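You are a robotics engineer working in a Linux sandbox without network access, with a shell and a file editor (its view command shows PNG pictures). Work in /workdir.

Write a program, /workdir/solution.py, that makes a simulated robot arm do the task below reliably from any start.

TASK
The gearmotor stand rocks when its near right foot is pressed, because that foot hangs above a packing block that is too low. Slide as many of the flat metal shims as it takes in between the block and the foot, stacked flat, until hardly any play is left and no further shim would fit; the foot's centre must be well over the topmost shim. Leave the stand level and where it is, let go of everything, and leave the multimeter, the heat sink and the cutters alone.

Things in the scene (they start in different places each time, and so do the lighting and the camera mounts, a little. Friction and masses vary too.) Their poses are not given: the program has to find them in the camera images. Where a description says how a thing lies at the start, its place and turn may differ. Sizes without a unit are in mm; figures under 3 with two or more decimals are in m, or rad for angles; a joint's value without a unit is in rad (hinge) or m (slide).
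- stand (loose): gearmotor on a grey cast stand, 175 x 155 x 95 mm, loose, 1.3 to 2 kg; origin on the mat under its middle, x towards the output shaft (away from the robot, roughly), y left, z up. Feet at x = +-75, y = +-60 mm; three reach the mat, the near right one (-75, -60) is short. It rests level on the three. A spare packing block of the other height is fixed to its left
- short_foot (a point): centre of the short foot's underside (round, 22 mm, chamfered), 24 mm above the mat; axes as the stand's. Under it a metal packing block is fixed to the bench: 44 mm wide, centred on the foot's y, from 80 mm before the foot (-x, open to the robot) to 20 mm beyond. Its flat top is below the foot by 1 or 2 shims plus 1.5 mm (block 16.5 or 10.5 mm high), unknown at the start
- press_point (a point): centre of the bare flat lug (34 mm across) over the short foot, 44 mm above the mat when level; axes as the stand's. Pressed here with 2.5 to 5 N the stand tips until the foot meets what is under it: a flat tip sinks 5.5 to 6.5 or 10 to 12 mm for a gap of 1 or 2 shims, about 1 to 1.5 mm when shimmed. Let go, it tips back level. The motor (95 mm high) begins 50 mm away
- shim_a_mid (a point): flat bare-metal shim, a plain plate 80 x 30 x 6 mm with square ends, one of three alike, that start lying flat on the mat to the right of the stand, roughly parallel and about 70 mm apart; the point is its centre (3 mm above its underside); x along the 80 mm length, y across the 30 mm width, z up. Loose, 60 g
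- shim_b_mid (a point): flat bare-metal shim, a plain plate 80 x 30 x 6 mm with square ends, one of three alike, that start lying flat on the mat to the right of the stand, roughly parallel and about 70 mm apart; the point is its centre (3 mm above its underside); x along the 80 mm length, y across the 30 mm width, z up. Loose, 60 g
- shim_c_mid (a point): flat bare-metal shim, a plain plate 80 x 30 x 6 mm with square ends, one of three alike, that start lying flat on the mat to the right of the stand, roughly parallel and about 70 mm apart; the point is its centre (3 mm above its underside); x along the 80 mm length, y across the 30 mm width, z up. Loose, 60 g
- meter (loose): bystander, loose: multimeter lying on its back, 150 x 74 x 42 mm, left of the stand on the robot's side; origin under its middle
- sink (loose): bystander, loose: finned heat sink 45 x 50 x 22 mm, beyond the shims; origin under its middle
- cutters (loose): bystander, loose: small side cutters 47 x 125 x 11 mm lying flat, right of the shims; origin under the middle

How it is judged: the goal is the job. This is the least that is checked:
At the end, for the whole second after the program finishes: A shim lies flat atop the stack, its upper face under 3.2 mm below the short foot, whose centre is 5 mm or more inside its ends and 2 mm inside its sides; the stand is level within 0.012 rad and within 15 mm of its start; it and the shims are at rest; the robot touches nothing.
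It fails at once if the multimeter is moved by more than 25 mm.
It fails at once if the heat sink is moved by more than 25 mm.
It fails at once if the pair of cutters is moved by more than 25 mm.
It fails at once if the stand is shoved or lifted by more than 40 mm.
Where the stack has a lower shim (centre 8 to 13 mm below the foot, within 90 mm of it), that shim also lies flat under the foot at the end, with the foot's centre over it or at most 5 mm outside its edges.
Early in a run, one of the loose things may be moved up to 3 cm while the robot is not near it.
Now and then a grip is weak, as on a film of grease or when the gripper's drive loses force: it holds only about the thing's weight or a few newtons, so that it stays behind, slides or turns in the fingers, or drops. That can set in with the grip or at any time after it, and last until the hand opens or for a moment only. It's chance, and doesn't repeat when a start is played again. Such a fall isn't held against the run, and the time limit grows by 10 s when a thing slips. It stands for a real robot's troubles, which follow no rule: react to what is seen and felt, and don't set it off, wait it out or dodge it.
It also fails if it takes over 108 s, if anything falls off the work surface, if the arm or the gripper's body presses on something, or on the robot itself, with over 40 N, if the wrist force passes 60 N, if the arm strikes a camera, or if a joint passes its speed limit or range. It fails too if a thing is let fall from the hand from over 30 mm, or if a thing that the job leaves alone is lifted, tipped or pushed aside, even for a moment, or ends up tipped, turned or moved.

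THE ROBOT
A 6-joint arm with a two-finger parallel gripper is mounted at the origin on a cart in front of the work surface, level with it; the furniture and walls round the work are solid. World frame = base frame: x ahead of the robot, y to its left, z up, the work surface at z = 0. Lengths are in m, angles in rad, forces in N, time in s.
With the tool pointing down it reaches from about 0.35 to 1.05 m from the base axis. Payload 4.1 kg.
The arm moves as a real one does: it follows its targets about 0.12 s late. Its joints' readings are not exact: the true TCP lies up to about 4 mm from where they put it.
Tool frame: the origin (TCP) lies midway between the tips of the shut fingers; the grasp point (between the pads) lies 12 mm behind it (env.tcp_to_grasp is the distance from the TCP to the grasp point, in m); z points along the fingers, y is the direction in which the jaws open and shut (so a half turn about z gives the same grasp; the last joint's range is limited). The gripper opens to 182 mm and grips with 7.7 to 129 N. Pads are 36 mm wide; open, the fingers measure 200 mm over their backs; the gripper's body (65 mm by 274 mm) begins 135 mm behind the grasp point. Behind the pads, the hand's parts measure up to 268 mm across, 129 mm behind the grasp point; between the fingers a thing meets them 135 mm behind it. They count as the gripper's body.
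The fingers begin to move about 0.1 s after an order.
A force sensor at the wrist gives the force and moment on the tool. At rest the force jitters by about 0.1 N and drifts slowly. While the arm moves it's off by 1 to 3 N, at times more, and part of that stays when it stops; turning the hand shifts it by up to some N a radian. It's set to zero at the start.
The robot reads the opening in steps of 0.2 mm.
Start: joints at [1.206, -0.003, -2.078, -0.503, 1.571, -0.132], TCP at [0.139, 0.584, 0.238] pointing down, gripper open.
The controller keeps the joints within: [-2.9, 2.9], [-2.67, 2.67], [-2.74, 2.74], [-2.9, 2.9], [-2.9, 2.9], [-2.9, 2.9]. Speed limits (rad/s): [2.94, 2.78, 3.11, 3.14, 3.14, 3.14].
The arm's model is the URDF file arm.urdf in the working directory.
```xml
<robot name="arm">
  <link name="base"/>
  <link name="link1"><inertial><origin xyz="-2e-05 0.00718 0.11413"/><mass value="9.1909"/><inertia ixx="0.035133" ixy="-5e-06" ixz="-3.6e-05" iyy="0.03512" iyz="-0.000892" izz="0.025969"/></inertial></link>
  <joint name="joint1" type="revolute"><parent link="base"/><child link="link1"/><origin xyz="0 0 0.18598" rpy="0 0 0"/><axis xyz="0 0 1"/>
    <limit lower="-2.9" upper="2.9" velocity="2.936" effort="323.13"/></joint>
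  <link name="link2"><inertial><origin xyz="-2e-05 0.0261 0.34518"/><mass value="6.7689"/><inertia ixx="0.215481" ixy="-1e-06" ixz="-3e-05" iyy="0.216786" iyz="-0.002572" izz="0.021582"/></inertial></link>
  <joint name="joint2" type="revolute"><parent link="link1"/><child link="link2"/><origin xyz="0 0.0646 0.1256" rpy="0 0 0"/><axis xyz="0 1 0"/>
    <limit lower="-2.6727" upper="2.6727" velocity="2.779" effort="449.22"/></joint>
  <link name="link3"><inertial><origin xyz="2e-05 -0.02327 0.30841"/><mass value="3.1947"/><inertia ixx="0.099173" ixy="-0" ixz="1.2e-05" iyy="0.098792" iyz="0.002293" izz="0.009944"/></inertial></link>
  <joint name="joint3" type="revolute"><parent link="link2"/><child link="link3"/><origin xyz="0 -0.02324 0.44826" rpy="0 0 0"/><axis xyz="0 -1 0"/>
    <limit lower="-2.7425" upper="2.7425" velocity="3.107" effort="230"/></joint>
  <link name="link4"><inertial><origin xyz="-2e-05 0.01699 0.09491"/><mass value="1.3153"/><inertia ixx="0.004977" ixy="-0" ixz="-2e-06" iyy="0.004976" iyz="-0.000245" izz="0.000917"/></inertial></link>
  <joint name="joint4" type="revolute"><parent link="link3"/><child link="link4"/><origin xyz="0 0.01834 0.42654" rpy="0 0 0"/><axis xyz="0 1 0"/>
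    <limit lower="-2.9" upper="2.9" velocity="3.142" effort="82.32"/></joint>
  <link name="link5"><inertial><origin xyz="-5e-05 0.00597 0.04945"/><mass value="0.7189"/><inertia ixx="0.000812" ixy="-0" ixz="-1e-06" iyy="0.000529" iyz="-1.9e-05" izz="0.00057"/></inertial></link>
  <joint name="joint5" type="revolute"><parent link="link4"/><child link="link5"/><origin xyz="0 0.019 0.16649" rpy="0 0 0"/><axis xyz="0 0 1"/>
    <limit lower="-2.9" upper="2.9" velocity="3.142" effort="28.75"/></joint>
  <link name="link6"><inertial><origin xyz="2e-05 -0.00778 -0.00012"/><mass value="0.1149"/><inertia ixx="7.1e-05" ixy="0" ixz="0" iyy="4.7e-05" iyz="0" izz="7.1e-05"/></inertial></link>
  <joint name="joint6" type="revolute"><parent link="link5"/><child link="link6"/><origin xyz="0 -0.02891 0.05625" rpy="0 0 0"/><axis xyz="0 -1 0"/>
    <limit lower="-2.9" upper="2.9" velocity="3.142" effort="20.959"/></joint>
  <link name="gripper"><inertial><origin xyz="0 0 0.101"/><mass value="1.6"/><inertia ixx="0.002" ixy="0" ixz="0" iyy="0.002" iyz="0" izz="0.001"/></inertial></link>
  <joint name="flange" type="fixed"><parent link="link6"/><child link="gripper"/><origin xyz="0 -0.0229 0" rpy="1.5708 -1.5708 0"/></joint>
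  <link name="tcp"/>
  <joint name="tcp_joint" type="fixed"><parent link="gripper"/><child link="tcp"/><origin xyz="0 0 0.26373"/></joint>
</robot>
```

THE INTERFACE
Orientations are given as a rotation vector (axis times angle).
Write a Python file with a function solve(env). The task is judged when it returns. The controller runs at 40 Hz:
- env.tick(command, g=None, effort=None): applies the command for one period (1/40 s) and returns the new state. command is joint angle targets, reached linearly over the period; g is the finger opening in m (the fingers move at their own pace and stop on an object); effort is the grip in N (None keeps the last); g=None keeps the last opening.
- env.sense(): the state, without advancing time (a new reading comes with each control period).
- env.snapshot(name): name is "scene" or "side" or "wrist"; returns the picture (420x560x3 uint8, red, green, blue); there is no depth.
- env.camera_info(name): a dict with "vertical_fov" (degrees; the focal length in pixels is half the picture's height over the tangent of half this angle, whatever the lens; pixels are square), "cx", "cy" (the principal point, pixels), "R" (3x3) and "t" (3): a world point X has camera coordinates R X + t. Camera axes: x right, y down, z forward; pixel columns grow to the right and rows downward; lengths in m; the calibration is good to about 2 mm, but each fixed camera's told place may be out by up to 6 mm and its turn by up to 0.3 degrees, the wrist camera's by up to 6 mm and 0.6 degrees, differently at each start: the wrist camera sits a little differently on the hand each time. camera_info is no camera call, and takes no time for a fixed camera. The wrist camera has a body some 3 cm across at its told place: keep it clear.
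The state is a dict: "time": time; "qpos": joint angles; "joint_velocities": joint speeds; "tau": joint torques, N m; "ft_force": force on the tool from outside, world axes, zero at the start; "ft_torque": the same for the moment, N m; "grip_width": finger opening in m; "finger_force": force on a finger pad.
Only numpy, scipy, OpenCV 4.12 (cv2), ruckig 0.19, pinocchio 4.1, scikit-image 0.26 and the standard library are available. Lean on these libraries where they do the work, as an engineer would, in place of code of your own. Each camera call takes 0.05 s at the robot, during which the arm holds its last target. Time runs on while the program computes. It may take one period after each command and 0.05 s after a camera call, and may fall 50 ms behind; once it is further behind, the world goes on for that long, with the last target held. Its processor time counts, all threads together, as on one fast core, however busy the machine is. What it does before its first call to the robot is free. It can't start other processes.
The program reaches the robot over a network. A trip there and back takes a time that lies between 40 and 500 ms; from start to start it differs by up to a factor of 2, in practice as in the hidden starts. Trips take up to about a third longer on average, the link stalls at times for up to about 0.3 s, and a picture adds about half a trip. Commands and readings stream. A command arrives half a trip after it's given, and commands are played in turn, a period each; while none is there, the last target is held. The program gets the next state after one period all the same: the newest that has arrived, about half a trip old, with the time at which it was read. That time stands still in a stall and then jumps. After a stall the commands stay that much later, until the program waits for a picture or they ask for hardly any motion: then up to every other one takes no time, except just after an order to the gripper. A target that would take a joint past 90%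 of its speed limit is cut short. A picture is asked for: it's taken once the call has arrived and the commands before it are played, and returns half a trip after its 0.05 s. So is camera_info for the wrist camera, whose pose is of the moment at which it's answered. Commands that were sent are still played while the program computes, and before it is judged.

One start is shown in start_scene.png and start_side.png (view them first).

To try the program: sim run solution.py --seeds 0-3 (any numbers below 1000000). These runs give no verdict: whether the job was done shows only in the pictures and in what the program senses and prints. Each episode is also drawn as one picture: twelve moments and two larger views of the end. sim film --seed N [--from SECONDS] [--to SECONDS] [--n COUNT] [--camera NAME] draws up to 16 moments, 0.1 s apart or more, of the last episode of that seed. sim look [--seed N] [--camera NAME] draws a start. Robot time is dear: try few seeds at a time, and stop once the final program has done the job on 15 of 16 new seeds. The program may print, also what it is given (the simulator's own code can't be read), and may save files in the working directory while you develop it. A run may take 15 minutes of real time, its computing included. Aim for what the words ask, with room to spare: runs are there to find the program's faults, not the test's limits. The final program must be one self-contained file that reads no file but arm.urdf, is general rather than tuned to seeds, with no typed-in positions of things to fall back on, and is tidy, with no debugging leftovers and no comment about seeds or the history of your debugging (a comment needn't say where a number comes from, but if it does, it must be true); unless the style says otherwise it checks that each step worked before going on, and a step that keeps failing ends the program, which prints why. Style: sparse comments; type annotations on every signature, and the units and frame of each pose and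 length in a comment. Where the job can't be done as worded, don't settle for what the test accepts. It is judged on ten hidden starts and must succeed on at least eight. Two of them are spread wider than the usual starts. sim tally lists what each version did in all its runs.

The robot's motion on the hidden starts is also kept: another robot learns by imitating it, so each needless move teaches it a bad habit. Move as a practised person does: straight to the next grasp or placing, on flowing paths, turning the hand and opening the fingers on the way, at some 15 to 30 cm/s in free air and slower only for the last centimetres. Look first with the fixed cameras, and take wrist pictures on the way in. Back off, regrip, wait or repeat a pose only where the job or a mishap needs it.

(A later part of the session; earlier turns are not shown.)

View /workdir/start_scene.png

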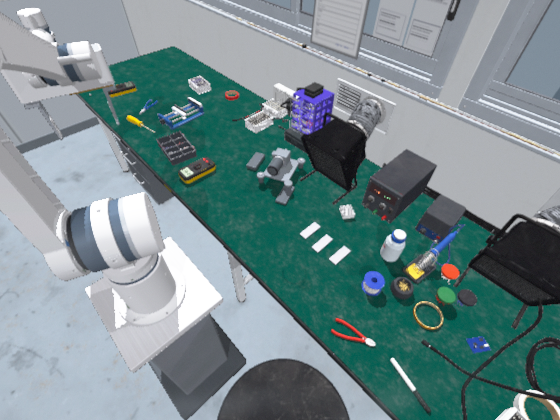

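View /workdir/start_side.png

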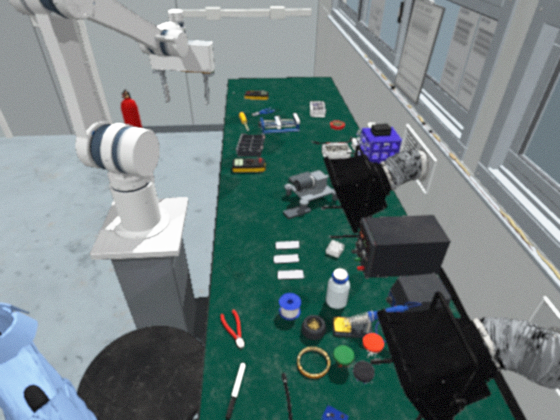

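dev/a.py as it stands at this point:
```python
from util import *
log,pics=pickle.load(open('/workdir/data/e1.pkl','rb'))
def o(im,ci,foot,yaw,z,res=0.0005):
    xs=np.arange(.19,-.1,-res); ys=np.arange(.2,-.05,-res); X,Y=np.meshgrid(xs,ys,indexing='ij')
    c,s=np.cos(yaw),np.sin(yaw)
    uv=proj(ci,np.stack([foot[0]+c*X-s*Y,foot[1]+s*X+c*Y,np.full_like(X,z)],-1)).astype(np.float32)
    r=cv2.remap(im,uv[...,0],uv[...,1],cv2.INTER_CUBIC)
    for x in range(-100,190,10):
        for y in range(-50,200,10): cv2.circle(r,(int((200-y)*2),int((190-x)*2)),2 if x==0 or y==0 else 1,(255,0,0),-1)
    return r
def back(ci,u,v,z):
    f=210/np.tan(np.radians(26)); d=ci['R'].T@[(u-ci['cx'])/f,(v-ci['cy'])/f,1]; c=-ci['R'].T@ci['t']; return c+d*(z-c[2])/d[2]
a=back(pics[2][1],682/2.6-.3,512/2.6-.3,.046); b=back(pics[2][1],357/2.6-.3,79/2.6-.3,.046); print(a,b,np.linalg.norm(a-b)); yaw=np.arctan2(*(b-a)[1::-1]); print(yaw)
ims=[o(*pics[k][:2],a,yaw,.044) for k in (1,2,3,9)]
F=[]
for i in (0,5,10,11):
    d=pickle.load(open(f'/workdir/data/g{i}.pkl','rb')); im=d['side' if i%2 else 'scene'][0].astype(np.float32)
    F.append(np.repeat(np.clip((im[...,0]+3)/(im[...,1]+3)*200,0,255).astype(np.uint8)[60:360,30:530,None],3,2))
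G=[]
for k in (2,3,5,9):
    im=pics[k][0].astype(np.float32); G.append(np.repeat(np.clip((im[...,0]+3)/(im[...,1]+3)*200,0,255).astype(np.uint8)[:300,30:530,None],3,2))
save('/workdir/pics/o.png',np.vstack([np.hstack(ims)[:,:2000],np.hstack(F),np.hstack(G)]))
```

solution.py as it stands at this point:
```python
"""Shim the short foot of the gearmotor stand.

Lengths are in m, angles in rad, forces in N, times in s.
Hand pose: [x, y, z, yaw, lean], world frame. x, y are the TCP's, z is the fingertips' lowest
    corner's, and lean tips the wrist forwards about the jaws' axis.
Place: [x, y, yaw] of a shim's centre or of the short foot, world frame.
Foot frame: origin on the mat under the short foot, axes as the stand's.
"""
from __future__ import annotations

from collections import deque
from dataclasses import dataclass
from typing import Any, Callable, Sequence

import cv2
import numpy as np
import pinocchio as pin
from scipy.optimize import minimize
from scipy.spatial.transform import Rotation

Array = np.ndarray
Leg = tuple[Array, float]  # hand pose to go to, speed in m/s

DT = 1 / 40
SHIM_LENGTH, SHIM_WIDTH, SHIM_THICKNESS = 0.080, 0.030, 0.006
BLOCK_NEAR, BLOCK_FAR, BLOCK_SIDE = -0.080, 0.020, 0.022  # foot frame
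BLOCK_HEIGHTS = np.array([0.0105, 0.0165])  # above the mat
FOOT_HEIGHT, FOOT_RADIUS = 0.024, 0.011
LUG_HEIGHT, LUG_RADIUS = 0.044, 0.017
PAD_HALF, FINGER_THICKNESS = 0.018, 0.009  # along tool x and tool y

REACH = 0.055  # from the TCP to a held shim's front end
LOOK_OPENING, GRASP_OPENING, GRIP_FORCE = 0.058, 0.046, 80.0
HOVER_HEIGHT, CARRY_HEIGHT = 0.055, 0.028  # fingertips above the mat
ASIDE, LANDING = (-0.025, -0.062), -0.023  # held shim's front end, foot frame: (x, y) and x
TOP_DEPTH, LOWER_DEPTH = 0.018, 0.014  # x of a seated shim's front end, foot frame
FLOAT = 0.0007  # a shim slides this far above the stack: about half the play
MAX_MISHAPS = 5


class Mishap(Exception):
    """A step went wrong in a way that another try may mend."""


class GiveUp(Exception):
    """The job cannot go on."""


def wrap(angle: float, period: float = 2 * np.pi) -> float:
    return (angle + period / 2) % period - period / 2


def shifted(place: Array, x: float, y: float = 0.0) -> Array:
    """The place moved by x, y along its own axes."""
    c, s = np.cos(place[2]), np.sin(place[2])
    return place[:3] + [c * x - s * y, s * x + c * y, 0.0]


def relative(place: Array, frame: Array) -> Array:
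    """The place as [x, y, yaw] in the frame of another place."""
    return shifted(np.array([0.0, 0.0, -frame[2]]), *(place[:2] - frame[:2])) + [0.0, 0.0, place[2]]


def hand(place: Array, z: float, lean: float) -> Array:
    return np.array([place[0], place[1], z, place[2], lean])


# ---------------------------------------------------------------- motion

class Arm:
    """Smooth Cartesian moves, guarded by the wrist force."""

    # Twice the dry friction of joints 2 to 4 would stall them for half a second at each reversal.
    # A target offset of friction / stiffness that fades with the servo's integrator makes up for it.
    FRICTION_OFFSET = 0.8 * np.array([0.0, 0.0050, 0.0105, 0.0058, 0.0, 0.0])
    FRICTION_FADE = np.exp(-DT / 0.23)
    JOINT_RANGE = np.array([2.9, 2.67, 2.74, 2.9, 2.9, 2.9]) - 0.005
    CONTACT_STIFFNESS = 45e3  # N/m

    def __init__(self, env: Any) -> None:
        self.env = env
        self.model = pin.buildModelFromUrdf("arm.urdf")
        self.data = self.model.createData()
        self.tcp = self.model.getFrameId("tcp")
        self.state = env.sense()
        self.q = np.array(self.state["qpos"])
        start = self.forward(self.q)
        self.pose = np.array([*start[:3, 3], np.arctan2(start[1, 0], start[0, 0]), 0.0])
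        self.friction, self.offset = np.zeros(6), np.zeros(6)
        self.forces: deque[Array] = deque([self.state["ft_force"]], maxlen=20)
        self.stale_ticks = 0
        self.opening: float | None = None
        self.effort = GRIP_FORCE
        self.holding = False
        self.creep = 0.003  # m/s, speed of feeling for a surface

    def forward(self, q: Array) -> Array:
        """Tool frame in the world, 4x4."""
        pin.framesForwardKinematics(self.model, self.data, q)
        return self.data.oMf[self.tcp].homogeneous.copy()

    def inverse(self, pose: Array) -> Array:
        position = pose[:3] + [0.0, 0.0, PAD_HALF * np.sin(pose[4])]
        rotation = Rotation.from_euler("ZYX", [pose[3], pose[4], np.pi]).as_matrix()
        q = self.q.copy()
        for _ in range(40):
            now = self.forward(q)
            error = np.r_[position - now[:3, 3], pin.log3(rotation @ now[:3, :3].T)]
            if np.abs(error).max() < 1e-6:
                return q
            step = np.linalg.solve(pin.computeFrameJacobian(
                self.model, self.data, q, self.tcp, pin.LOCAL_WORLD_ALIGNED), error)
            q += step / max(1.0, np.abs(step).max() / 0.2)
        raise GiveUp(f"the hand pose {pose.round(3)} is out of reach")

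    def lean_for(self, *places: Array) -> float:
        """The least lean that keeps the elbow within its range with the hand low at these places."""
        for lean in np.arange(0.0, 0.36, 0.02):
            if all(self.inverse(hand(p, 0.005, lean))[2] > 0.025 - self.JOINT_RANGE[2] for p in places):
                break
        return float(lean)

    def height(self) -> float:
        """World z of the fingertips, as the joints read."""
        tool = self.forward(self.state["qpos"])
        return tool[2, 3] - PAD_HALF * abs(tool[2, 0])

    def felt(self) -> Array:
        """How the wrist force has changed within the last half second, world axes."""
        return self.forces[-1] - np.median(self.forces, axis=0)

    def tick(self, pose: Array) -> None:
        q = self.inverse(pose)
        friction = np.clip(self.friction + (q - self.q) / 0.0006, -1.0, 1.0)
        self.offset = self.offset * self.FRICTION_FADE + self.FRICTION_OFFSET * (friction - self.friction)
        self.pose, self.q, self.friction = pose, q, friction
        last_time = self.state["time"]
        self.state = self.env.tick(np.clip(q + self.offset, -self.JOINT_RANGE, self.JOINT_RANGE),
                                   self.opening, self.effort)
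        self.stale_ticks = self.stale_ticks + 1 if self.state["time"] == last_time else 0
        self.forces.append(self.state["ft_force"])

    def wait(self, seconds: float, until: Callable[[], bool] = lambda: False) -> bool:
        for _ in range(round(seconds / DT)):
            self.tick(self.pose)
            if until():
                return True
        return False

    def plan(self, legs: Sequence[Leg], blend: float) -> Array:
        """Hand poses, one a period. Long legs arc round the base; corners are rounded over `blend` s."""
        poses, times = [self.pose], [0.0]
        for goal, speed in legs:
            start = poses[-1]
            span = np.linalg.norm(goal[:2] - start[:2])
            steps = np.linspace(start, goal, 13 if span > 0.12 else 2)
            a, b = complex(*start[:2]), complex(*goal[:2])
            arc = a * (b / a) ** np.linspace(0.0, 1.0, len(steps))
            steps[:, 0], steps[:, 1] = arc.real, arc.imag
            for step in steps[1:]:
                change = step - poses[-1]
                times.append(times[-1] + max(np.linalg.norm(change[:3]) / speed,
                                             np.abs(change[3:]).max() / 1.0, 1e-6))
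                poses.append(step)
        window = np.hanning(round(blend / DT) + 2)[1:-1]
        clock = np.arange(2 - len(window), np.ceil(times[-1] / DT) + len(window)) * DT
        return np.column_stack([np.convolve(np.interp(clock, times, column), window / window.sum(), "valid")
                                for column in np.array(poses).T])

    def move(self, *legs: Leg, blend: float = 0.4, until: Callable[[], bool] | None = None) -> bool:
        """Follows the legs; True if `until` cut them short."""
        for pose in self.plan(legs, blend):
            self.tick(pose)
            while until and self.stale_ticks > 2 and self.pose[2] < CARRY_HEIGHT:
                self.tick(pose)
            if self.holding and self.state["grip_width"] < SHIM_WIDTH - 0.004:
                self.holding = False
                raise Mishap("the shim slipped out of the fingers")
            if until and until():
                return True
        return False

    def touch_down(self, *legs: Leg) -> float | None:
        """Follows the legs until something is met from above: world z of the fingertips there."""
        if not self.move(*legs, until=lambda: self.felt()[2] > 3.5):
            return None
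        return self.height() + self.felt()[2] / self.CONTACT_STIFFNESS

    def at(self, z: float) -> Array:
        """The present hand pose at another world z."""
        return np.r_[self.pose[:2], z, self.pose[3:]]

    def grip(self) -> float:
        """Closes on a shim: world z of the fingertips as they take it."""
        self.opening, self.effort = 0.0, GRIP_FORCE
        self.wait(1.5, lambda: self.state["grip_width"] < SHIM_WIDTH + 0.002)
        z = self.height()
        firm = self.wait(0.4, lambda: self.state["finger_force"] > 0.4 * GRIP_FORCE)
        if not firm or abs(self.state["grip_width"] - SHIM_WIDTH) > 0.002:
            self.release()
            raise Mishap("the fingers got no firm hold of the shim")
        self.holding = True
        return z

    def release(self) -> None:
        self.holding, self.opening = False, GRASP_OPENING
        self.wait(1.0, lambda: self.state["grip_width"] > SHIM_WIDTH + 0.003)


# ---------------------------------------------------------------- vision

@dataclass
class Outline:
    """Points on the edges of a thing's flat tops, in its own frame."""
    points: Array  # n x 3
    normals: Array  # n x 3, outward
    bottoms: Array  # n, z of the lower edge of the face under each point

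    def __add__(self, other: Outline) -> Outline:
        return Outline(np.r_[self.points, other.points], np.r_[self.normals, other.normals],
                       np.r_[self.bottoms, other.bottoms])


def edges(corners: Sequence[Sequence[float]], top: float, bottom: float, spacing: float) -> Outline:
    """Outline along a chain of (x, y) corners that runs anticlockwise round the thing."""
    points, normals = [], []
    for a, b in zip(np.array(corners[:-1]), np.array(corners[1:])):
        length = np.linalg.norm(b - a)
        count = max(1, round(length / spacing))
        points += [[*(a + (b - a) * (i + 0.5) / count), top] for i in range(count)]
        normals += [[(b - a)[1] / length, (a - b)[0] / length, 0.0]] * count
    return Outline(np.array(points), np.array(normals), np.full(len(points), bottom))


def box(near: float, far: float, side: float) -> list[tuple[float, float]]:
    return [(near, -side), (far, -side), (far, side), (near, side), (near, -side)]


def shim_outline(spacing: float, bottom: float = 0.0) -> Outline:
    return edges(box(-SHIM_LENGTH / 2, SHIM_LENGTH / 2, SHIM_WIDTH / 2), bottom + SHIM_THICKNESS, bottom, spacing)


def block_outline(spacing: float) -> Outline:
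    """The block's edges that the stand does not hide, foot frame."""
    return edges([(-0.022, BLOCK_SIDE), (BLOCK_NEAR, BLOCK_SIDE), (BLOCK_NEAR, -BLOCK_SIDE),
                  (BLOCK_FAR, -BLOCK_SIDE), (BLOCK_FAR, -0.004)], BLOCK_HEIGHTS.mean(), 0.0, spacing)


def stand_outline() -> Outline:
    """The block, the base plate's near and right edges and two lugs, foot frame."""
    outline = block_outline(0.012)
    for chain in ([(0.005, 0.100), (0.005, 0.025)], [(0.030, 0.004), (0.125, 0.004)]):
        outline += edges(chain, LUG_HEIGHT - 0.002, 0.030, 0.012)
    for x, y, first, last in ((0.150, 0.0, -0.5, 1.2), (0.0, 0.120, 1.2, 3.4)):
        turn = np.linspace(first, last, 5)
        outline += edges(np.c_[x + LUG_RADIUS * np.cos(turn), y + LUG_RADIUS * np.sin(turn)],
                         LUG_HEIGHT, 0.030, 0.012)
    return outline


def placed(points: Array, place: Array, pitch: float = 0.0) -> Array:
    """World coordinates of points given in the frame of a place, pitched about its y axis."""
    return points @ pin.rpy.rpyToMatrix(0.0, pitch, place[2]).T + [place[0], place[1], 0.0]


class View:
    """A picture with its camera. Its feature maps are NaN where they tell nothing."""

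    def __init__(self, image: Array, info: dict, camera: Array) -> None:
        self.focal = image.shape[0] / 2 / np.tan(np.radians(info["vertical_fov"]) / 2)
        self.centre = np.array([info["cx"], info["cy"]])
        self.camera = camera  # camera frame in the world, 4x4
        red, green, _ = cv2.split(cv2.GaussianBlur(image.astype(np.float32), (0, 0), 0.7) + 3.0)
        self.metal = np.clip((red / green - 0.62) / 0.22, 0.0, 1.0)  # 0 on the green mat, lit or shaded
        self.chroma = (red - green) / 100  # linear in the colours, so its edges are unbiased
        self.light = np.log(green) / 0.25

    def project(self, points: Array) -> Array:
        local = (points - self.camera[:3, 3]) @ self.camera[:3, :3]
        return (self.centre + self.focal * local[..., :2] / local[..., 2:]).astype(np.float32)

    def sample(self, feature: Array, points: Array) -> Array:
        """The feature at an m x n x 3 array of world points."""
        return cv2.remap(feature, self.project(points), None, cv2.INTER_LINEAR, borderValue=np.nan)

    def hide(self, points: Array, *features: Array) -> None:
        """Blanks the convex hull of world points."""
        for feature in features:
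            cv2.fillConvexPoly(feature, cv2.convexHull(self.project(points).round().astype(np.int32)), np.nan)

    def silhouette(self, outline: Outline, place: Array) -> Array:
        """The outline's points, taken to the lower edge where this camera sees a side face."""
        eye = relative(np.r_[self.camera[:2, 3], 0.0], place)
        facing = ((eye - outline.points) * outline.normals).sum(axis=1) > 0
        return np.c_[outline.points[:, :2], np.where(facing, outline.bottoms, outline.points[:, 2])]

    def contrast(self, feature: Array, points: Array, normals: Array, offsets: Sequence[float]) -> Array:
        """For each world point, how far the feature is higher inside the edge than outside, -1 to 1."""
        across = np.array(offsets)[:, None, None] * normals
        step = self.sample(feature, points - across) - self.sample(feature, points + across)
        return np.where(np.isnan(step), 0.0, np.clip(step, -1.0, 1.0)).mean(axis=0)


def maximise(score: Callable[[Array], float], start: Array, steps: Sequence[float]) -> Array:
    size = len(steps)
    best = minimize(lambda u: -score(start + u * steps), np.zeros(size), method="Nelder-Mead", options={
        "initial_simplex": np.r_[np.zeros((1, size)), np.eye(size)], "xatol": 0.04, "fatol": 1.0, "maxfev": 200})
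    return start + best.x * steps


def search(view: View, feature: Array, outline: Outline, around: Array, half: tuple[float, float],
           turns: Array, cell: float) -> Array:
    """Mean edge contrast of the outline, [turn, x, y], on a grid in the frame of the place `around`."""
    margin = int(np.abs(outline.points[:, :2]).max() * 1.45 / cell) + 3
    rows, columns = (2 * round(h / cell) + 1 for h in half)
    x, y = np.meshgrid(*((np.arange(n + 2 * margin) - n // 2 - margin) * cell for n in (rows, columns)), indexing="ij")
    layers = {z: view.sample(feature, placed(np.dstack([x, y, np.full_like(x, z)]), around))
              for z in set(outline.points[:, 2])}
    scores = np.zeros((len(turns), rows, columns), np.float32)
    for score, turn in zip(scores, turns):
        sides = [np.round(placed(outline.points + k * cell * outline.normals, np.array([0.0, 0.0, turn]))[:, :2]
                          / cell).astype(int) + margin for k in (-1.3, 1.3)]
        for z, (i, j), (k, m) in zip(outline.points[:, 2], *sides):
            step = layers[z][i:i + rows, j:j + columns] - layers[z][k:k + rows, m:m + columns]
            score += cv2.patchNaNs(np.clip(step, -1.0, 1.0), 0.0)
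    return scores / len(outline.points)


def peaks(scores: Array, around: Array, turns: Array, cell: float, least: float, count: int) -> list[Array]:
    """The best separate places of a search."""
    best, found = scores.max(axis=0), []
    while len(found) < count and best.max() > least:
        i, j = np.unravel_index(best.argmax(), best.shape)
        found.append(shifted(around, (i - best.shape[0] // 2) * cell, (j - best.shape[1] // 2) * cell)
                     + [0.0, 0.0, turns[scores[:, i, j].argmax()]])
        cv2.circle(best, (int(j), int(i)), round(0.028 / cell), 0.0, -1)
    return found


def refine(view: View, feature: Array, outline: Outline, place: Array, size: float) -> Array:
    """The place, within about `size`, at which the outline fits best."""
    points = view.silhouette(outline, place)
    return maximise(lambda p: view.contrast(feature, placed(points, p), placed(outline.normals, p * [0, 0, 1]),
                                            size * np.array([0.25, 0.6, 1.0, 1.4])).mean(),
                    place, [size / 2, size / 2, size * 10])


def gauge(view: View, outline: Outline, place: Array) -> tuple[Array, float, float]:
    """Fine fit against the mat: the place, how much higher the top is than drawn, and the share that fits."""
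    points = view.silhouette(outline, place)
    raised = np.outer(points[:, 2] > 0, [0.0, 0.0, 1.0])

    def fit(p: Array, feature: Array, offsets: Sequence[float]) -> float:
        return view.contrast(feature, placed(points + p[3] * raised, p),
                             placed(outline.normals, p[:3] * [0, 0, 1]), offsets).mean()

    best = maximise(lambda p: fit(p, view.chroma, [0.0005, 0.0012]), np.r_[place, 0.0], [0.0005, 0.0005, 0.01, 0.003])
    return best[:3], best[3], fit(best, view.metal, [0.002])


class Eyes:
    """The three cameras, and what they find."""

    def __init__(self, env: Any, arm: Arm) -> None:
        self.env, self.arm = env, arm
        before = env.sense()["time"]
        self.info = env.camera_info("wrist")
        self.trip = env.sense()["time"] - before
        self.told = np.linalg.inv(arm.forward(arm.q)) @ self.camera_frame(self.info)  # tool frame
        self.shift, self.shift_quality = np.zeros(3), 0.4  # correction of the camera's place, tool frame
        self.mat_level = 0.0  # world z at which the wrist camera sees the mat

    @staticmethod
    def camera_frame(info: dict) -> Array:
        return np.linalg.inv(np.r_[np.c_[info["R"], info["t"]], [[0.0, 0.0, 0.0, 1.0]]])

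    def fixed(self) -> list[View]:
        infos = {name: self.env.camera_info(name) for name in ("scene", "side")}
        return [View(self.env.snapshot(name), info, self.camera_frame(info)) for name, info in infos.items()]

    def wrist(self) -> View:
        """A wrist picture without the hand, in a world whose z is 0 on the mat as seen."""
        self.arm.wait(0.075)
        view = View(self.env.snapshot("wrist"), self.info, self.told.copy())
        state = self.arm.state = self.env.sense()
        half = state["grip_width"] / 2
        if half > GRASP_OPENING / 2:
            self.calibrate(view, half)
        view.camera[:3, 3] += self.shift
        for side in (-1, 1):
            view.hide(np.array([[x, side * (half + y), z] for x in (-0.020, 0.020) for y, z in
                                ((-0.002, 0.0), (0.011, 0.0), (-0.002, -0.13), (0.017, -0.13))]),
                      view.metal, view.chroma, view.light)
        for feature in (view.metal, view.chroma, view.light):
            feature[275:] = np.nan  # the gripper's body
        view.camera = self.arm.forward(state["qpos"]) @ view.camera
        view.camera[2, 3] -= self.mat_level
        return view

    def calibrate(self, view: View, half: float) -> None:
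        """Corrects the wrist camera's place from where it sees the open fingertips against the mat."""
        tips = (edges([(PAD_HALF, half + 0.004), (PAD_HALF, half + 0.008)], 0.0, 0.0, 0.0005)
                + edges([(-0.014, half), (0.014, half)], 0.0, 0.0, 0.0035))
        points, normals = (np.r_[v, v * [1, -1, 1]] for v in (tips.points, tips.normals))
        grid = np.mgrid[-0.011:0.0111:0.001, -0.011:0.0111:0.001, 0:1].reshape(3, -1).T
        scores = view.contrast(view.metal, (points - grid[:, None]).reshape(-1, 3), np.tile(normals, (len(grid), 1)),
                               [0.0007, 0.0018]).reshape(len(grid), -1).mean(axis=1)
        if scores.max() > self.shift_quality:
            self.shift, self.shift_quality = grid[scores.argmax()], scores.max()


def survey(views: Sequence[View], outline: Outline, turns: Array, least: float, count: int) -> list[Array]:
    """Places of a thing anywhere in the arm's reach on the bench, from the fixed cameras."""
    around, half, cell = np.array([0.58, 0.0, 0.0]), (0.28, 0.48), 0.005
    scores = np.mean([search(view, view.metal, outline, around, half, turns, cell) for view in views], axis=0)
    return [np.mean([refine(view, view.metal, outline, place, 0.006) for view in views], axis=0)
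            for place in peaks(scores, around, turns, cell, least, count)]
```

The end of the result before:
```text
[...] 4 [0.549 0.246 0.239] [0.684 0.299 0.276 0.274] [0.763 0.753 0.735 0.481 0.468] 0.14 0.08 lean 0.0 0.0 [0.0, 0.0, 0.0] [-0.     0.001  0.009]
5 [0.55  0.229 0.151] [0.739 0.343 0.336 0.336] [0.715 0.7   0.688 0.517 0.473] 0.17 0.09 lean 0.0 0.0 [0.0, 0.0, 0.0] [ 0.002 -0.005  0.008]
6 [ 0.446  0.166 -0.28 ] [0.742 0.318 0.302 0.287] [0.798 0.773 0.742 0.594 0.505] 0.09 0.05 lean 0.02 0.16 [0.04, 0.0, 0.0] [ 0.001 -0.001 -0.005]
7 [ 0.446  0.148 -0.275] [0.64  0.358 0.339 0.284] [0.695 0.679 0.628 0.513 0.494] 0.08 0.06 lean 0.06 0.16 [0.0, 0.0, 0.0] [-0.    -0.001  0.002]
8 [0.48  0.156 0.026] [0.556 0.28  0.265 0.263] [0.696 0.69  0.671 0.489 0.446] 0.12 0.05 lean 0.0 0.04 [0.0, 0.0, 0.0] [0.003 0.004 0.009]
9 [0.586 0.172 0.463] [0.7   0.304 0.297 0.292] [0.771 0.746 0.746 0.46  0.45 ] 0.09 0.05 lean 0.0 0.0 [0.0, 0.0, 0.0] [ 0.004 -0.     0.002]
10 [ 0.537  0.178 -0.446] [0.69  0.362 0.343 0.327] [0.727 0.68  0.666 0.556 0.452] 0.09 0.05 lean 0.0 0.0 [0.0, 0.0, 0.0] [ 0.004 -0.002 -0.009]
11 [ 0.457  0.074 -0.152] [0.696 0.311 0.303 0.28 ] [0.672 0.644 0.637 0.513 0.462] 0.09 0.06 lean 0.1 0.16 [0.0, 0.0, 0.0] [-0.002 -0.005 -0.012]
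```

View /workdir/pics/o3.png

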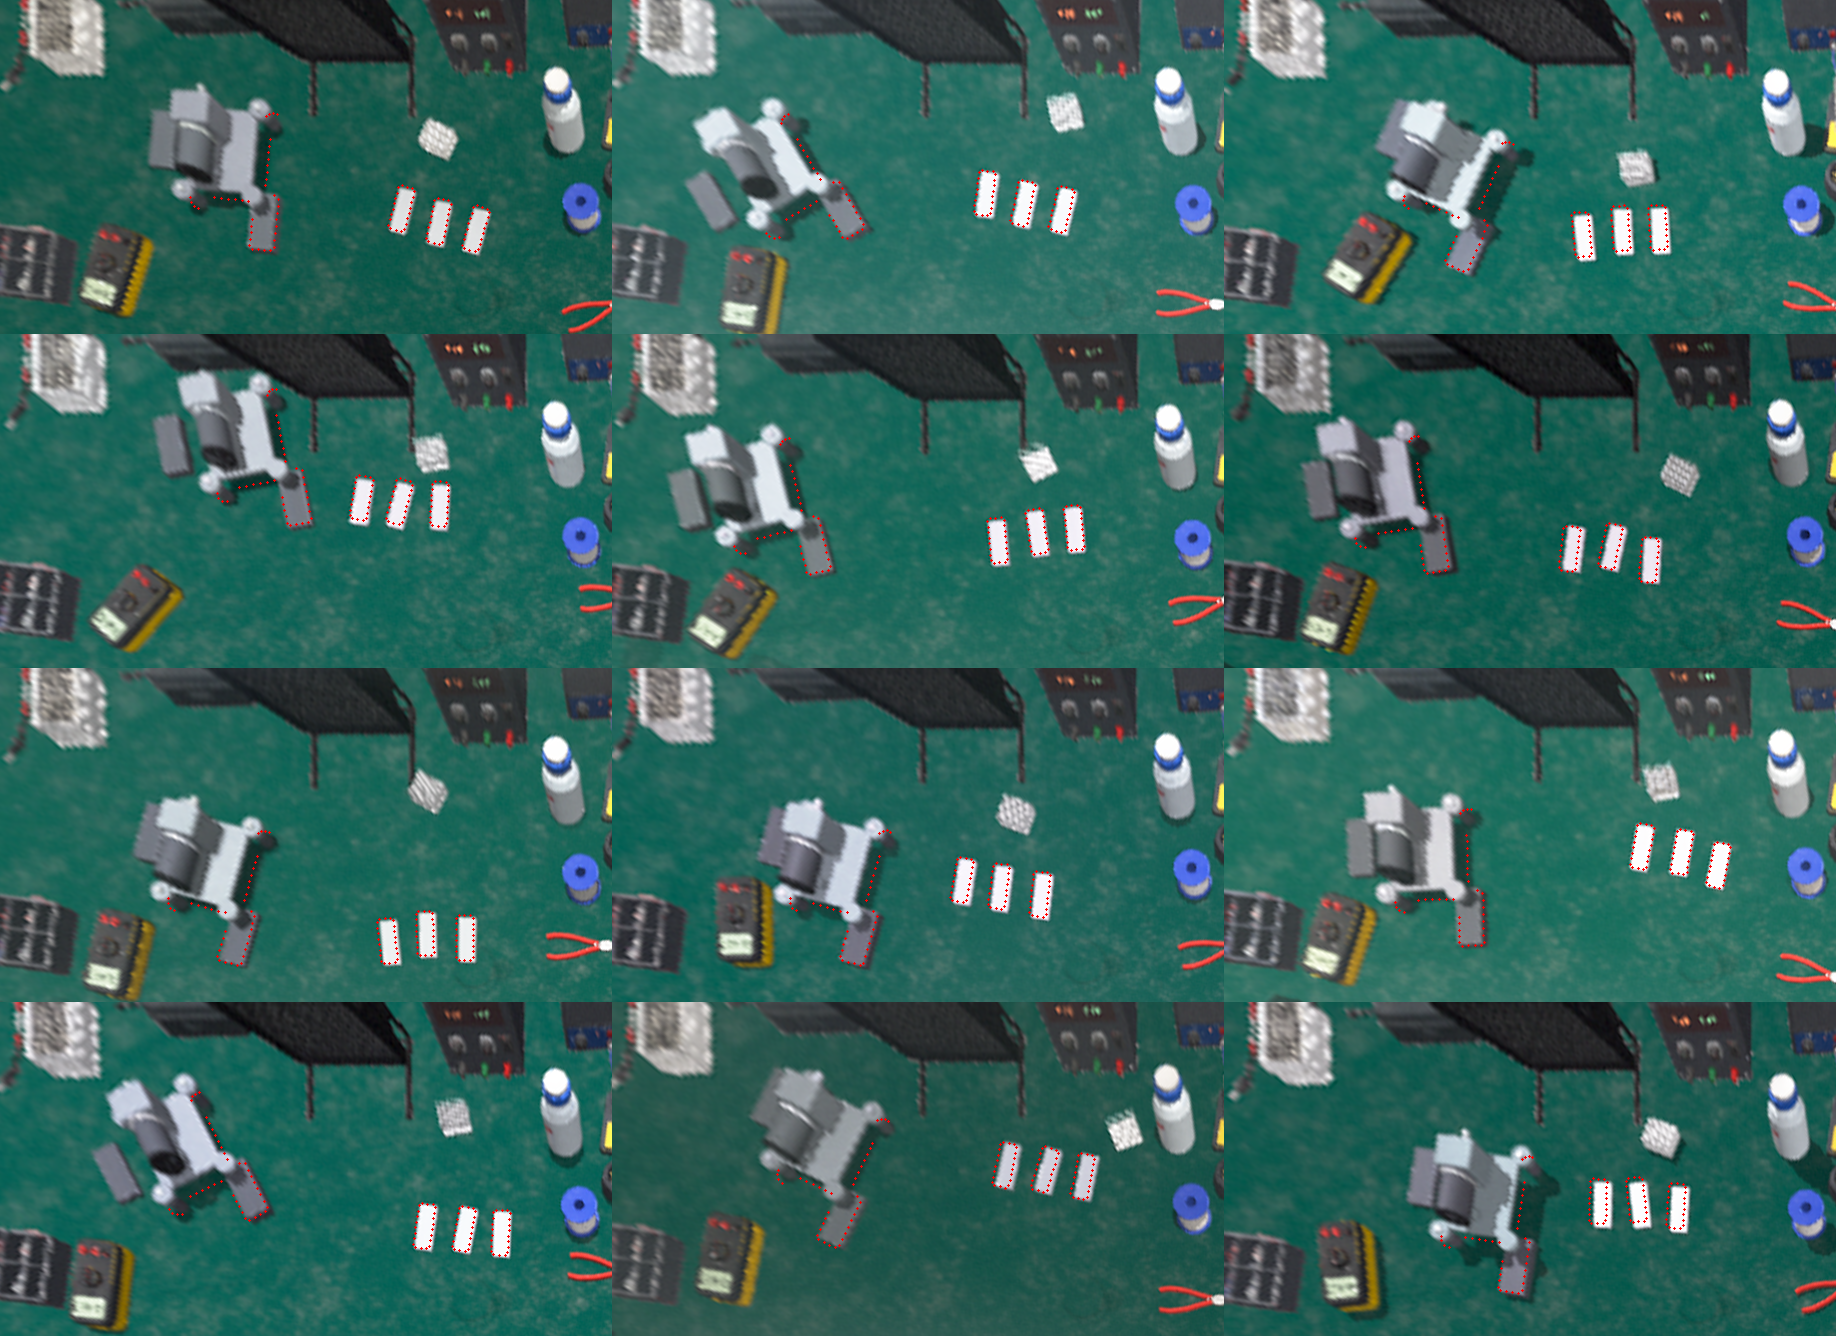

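```bash
cd /workdir; python - <<'E'
s=open('solution.py').read()
s=s.replace("ASIDE, LANDING = (-0.025, -0.062), -0.023","ASIDE, LANDING = (-0.026, -0.062), -0.023")
s=s.replace("TOP_DEPTH, LOWER_DEPTH = 0.018, 0.014","TOP_DEPTH, LOWER_DEPTH = 0.019, 0.015")
s=s.replace('''        for pose in self.plan(legs, blend):
            self.tick(pose)
''','''        for pose in self.plan(legs, blend):
            step = pose - self.pose
            self.tick(pose)
''')
s=s.replace('''                self.holding = False
                raise Mishap("the shim slipped out of the fingers")''','''                self.holding = False
                for share in (0.8, 0.6, 0.4, 0.2):
                    self.tick(self.pose + share * step)
                raise Dropped("the shim slipped out of the fingers")''')
s=s.replace('''class GiveUp(''','''class Dropped(Mishap):
    """The shim has left the fingers."""


class GiveUp(''')
s=s.replace('''    def touch_down(self, *legs: Leg) -> float | None:
        """Follows the legs until something is met from above: world z of the fingertips there."""
        if not self.move(*legs, until=lambda: self.felt()[2] > 3.5):
            return None
        return self.height() + self.felt()[2] / self.CONTACT_STIFFNESS
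''','''    def touch_down(self, *legs: Leg) -> float | None:
        """Follows the legs until it meets something below, and eases off: world z of the fingertips there."""
        if not self.move(*legs, until=lambda: self.felt()[2] > 3.5):
            return None
        z = self.height() + self.felt()[2] / self.CONTACT_STIFFNESS
        self.move((self.at(z + EASE), 0.05), blend=0.05)
        return z
''')
s=s.replace("MAX_MISHAPS","EASE = 0.001  # the hand backs off this far from a surface it has felt\nMAX_MISHAPS")
s=s.replace("for k in (-1.3, 1.3)]","for k in (-1.5, 1.5)]")
s+='''

def stack_end(view: View, foot: Array, top: float) -> float | None:
    """x (foot frame) to which shims reach back along the block, or None if none lies on its axis.

    A shim is brighter than what is on both sides of it, whatever shadow falls across them.
    """
    x = np.arange(-0.030, -0.115, -0.001)
    light = [view.sample(view.light, placed(np.c_[x, np.full_like(x, y), np.full_like(x, top)], foot)[None])[0]
             for y in (-0.019, -0.010, 0.010, 0.019)]
    shim = np.minimum(light[1] - light[0], light[2] - light[3]) > 0.4
    count = np.cumsum(np.where(shim, 1, -1))
    return float(x[count.argmax()]) if count.max() > 8 else None


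# ---------------------------------------------------------------- the job

@dataclass
class Hold:
    """How a shim sits in the fingers."""
    tool: Array  # tool frame in the world when it was gripped, 4x4
    under: float  # height above the mat of what it lay on
    z: float  # world z of the fingertips when it was gripped
    lean: float
    reach: float = REACH


class Job:
    def __init__(self, env: Any) -> None:
        self.arm = Arm(env)
        self.eyes = Eyes(env, self.arm)
        self.arm.creep = min(0.005, 0.0013 / (self.eyes.trip + 0.15))
        self.mat: float | None = None  # world z of the fingertips on the mat, once felt
        self.block: float | None = None  # the block's height as felt
        self.seated = 0
        self.height_doubted = False
        views = self.eyes.fixed()
        stands = survey(views, stand_outline(), np.arange(-1.2, 1.21, 0.1), 0.3, 1)
        if not stands:
            raise GiveUp("the stand is not to be seen")
        self.foot = stands[0]
        self.shims = self.shims_on_mat(views)

    def shims_on_mat(self, views: Sequence[View]) -> list[Array]:
        found = survey(views, shim_outline(0.01), np.arange(-1.5, 1.6, 0.15), 0.55, 6)
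        return [place for place in found if relative(place, self.foot)[1] < -0.04][:3 - self.seated]

    def stack(self) -> float:
        """Height of the stack's top above the mat."""
        return BLOCK_HEIGHTS[np.abs(BLOCK_HEIGHTS - self.block).argmin()] + self.seated * SHIM_THICKNESS

    def room_for(self, count: int) -> bool:
        return self.block is None or self.stack() + count * SHIM_THICKNESS < FOOT_HEIGHT

    def grasp_place(self, shim: Array) -> Array:
        """TCP place for a shim, whose front end is the one that will go under the foot."""
        yaw = self.foot[2] + wrap(shim[2] - self.foot[2], np.pi)
        return shifted(np.r_[shim[:2], yaw], SHIM_LENGTH / 2 - REACH)

    def grasp_lean(self, grasp: Array) -> float:
        return self.arm.lean_for(grasp, shifted(self.foot, ASIDE[0] - REACH))

    def over_block(self, hold: Hold, front: float, z: float) -> Array:
        """Hand pose with the shim's front end at x = `front` (foot frame) on the block's axis."""
        return hand(shifted(self.foot, front - hold.reach), z, hold.lean)

    def take(self, under: float, lean: float) -> Hold:
        z = self.arm.grip()
        tool = self.arm.forward(self.arm.state["qpos"])
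        tool[2, 3] += z - self.arm.height()
        return Hold(tool, under, z, lean)

    def look_for_shim(self) -> Array:
        """Hovers over the known shim nearest the block: the exact place of one that is free to grasp."""
        arm, goal = self.arm, shifted(self.foot, -0.06)
        self.shims = self.shims or self.shims_on_mat(self.eyes.fixed())
        if not self.shims:
            raise GiveUp("no loose shim is to be seen")
        self.shims.sort(key=lambda place: np.linalg.norm(place[:2] - goal[:2]))
        grasp = self.grasp_place(self.shims.pop(0))
        lean, legs = self.grasp_lean(grasp), []
        if relative(arm.pose[[0, 1, 3]], self.foot)[1] > 0.05:  # clear the motor on the way
            radius = np.linalg.norm(grasp[:2]) / np.linalg.norm(self.foot[:2])
            legs.append((hand(np.r_[self.foot[:2] * radius, grasp[2] + 0.3], 0.135, lean), 0.3))
        elif arm.pose[2] < HOVER_HEIGHT - 0.015:
            legs.append((arm.at(HOVER_HEIGHT - 0.015), 0.15))
        arm.opening = LOOK_OPENING
        arm.move(*legs, (hand(grasp, HOVER_HEIGHT, lean), 0.28), blend=0.55)

        view, outline, turns = self.eyes.wrist(), shim_outline(0.002), np.arange(-1.5, 1.6, 0.1)
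        around = shifted(grasp, 0.025)
        scores = search(view, view.metal, shim_outline(0.01), around, (0.06, 0.12), turns, 0.003)
        seen = [refine(view, view.metal, outline, p, 0.003) for p in peaks(scores, around, turns, 0.003, 0.55, 3)]
        seen.sort(key=lambda place: np.linalg.norm(place[:2] - goal[:2]))
        beside = np.mgrid[-0.02:0.021:0.004, 0.020:0.036:0.003, 0:1].reshape(3, -1).T
        beside = np.r_[beside, beside * [1, -1, 1]]
        for i, shim in enumerate(seen):
            if (view.sample(view.metal, placed(beside, self.grasp_place(shim))[None]) > 0.9).mean() < 0.08:
                self.shims = seen[i + 1:] + [p for p in self.shims
                                             if all(np.linalg.norm(p[:2] - q[:2]) > 0.04 for q in seen)]
                shim, rise, _ = gauge(view, outline, shim)
                print("DBG shim", shim, rise, _, self.eyes.shift, self.eyes.shift_quality, relative(shim, grasp))
                if self.mat is None:
                    self.eyes.mat_level += rise
                return shim
        raise Mishap("no shim lies free here")

    def pick_from_mat(self) -> Hold:
        arm, shim = self.arm, self.look_for_shim()
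        grasp = self.grasp_place(shim)
        lean = self.grasp_lean(grasp)
        arm.opening = GRASP_OPENING
        legs = [(hand(grasp, 0.025, lean), 0.15)]
        if self.mat is None:
            self.mat = arm.touch_down(*legs, (hand(grasp, 0.009, lean), 0.08), (hand(grasp, 0.0045, lean), 0.02),
                                      (hand(grasp, -0.007, lean), arm.creep))
            if self.mat is None:
                raise GiveUp("the fingertips do not feel the mat")
            arm.wait(0.1)
        else:
            arm.touch_down(*legs, (hand(grasp, self.mat + 0.005, lean), 0.08),
                           (hand(grasp, self.mat + EASE, lean), 0.015))
        try:
            return self.take(0.0, lean)
        except Mishap:
            self.mat = None
            self.shims.append(shim)
            raise

    def carry(self, hold: Hold) -> float:
        """Brings the shim beside the block and looks at both: the block's height as seen."""
        arm, aside = self.arm, shifted(self.foot, ASIDE[0] - hold.reach, ASIDE[1])
        z = hold.z - hold.under + CARRY_HEIGHT
        arm.move((arm.at(z), 0.12), (hand(aside, z, max(hold.lean, arm.lean_for(aside))), 0.25))
        view, outline = self.eyes.wrist(), block_outline(0.002)
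        turns = np.arange(-0.15, 0.16, 0.05)
        scores = search(view, view.metal, block_outline(0.008), self.foot, (0.03, 0.025), turns, 0.002)
        found = peaks(scores, self.foot, turns, 0.002, 0.35, 1)
        if not found:
            raise Mishap("the block is not to be seen")
        foot, rise, _ = gauge(view, outline, refine(view, view.metal, outline, found[0], 0.002))
        print("DBG block", relative(foot, self.foot), BLOCK_HEIGHTS.mean() + rise, _, scores.max())
        self.foot = foot
        self.check_hold(view, hold)
        return float(np.clip(BLOCK_HEIGHTS.mean() + rise, *BLOCK_HEIGHTS))

    def check_hold(self, view: View, hold: Hold) -> None:
        """Measures how far the shim reaches out of the fingers, and that it has not turned in them."""
        half = SHIM_WIDTH / 2
        outline = edges([(-0.030, -half), (0.0, -half), (0.0, half), (-0.030, half)], 0.0, 0.0, 0.0015)
        tool = self.arm.forward(self.arm.state["qpos"])
        turn = tool[:3, :3] @ Rotation.from_euler("YX", [hold.lean, np.pi]).as_matrix().T
        top = [0.0, 0.0, hold.under + SHIM_THICKNESS + self.eyes.mat_level - hold.tool[2, 3]]
        origin = tool[:3, 3] - [0.0, 0.0, self.eyes.mat_level]

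        def fit(p: Array, feature: Array, offsets: Sequence[float]) -> float:  # p: reach, sideways, droop
            points = placed(outline.points + [p[0], p[1], 0.0], np.zeros(3), p[2]) + top
            return view.contrast(feature, points @ turn.T + origin, outline.normals @ turn.T, offsets).mean()

        start = max((np.array([reach, 0.0, 0.0]) for reach in REACH + np.arange(-0.016, 0.017, 0.002)),
                    key=lambda p: fit(p, view.metal, [0.001, 0.002, 0.003]))
        best = maximise(lambda p: fit(p, view.chroma, [0.0005, 0.0012]), start, [0.001, 0.0007, 0.06])
        print("DBG hold", best, fit(best, view.metal, [0.002]))
        if best[2] > 0.12 or abs(best[0] - REACH) > 0.005:
            raise Mishap("the shim has shifted in the fingers")
        hold.reach = best[0]

    def land(self, hold: Hold, seen: float) -> float:
        """Sets the shim down on the stack before the foot: world z of the fingertips there."""
        arm, base = self.arm, hold.z - hold.under
        if self.seated:
            expected = self.block + self.seated * SHIM_THICKNESS
            slow, lowest = expected + 0.002, expected - 0.0012
        else:
            expected = seen
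            slow, lowest = expected + 0.003, BLOCK_HEIGHTS[0] - 0.003
        z = arm.touch_down((self.over_block(hold, ASIDE[0], base + slow + 0.007), 0.15),
                           (self.over_block(hold, LANDING, base + slow), 0.025),
                           (self.over_block(hold, LANDING, base + lowest), arm.creep))
        print("DBG land", z and z - base, expected, hold.z - self.mat, self.mat, self.eyes.mat_level)
        if z is None:
            raise Mishap("the shim did not come to bear on the stack")
        felt = z - base
        if self.seated:
            if abs(felt - expected) > 0.001:
                raise Mishap("the shim met the stack at the wrong height")
            return z
        if np.abs(BLOCK_HEIGHTS - felt).min() > 0.0015 or (felt - seen > 0.0035 and not self.height_doubted):
            self.height_doubted = True
            raise Mishap("the shim met the block at the wrong height")
        self.block = felt
        return z

    def slide(self, hold: Hold, z: float) -> None:
        """Floats the shim in under the foot from where it bears (fingertips at world z), and lets go."""
        arm, depth = self.arm, LOWER_DEPTH if self.room_for(2) else TOP_DEPTH
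        front = relative(arm.pose[[0, 1, 3]], self.foot)[0] + hold.reach
        legs = [(self.over_block(hold, x, z + FLOAT), speed)
                for x, speed in ((-0.005, 0.018), (depth, 0.035)) if x > front]
        arm.wait(0.15)
        free = arm.state["ft_force"]
        ahead = shifted(self.foot * [0, 0, 1], 1.0)[:2]
        if arm.move(*legs, blend=0.3, until=lambda: (free - arm.state["ft_force"])[:2] @ ahead > 5.0):
            arm.move((self.over_block(hold, ASIDE[0], z + FLOAT), 0.04), blend=0.3)
            raise Mishap("the shim caught on the way in")
        arm.wait(0.075)
        arm.release()

    def depth_reached(self, hold: Hold) -> float:
        """Lifts the hand clear and looks: x (foot frame) of the front end of the shim that is least far in."""
        arm = self.arm
        arm.move((arm.at(arm.pose[2] + 0.012), 0.08),
                 (hand(shifted(self.foot, -0.050), HOVER_HEIGHT + 0.005, hold.lean), 0.15))
        end = stack_end(self.eyes.wrist(), self.foot, self.stack() + SHIM_THICKNESS)
        print("DBG end", end)
        if end is None:
            raise Dropped("the shim is not under the foot")
        return end + SHIM_LENGTH

    def seat(self, hold: Hold) -> None:
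        z = self.land(hold, self.carry(hold))
        self.slide(hold, z)
        for _ in range(3):
            depth = self.depth_reached(hold)
            if depth >= FOOT_RADIUS:
                self.seated += 1
                return
            print(f"the shim is only {depth * 1000:.0f} mm past the foot's centre: taking it further")
            hold.reach = REACH
            self.arm.touch_down((self.over_block(hold, depth, z + 0.015), 0.12),
                                (self.over_block(hold, depth, z + 0.004), 0.06),
                                (self.over_block(hold, depth, z), 0.01))
            self.slide(hold, self.arm.grip())
        raise GiveUp("the shim keeps staying behind on the stack")

    def run(self) -> None:
        while self.room_for(1):
            self.seat(self.pick_from_mat())
        print(f"{self.seated} shim(s) seated; {(FOOT_HEIGHT - self.stack()) * 1000:.1f} mm of play is left")


def solve(env: Any) -> None:
    cv2.setNumThreads(1)
    try:
        Job(env).run()
    except GiveUp as reason:
        print(f"stopped: {reason}")
'''
open('solution.py','w').write(s)
E
cat > dev/rec.py <<'E'
import numpy as np, pickle, os, traceback, sys, types
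S=types.ModuleType('S'); sys.modules['S']=S
exec(compile(open('/workdir/solution.py').read(),'solution.py','exec'),S.__dict__)
np.set_printoptions(precision=4,suppress=True,linewidth=200)
HOOK=None
def solve(env):
    log=[];pics=[];phase=['']
    ot=S.Arm.tick
    def tick(a,p):
        if HOOK: HOOK(a,phase[0])
        ot(a,p); s=a.state; T=a.forward(s['qpos'])
        log.append((phase[0],np.r_[s['time'],p,T[:2,3],a.height(),s['ft_force'],s['ft_torque'],s['grip_width'],s['finger_force'],s['qpos'],a.q,s['tau']]))
    S.Arm.tick=tick
    def wrap(n):
        f=getattr(S.Job,n)
        def g(j,*a):
            old=phase[0]; phase[0]=n; S.JOB=j
            try: return f(j,*a)
            finally: phase[0]=old
        setattr(S.Job,n,g)
    for n in ['look_for_shim','pick_from_mat','carry','land','slide','depth_reached']: wrap(n)
    ow=S.Eyes.wrist
    class Env:
        def __getattr__(s,n): return getattr(env,n)
        def snapshot(s,n):
            im=env.snapshot(n); pics.append(dict(name=n,phase=phase[0],im=im,s=env.sense())); return im
    def wrist(e):
        v=ow(e); pics[-1].update(cam=v.camera.copy(),info=e.info,foot=S.JOB.foot.copy(),metal=v.metal.copy()); return v
    S.Eyes.wrist=wrist
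    tag=''.join('%02x'%b for b in os.urandom(2))
    try: S.solve(Env())
    except Exception: print(traceback.format_exc())
    finally:
        print('tag',tag,'t',env.sense()['time']); pickle.dump((log,pics),open(f'/workdir/data/r_{tag}.pkl','wb'))
E
sim run dev/rec.py --seeds 0-1
```

```text
seed 0: ran (15.56 s, 0.15 s of it while the program computed)
  peaks (forces smoothed over 0.04 s; joint_speed as a share of its limit): {'wrist_N': 54.61, 'joint_speed': 0.18}
  printed:
    DBG shim [ 0.5541 -0.0742 -0.1349] 0.005794377414651197 0.9865426 [0.004 0.    0.   ] 0.7470927 [ 0.0172 -0.0028 -0.0066]
    DBG block [-0.0037 -0.0061  0.0108] 0.01432539023515069 0.945266 0.9069714
    DBG hold [ 0.0579 -0.0002 -0.1747] 0.9969081
    DBG land 0.016147832305436764 0.01432539023515069 -5.344435680286518e-05 0.0026587708470050845 0.005794377414651197
    DBG end -0.06400000000000003
    1 shim(s) seated; 1.5 mm of play is left
    tag d401 t 14.175
seed 1: ran (14.42 s, 0.12 s of it while the program computed)
  peaks (forces smoothed over 0.04 s; joint_speed as a share of its limit): {'wrist_N': 35.46, 'joint_speed': 0.19}
  printed:
    DBG shim [ 0.5221 -0.1217 -0.2505] 0.0048054490713833895 0.82406074 [0.003 0.004 0.   ] 0.63097775 [0.0123 0.0008 0.0084]
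    DBG block [-0.0024 -0.0006  0.0071] 0.01394932133716699 0.98320603 0.992645
    DBG hold [ 0.0565  0.0008 -0.0679] 0.68674314
    DBG land 0.016472939510575144 0.01394932133716699 0.0002140650767135815 0.0024755235045821034 0.0048054490713833895
    DBG end -0.06200000000000003
    1 shim(s) seated; 1.5 mm of play is left
    tag eec1 t 13.0667
seed 0 drawn, picture: /workdir/pics/film_17_0.png
seed 1 drawn, picture: /workdir/pics/film_17_1.png
2 run
```

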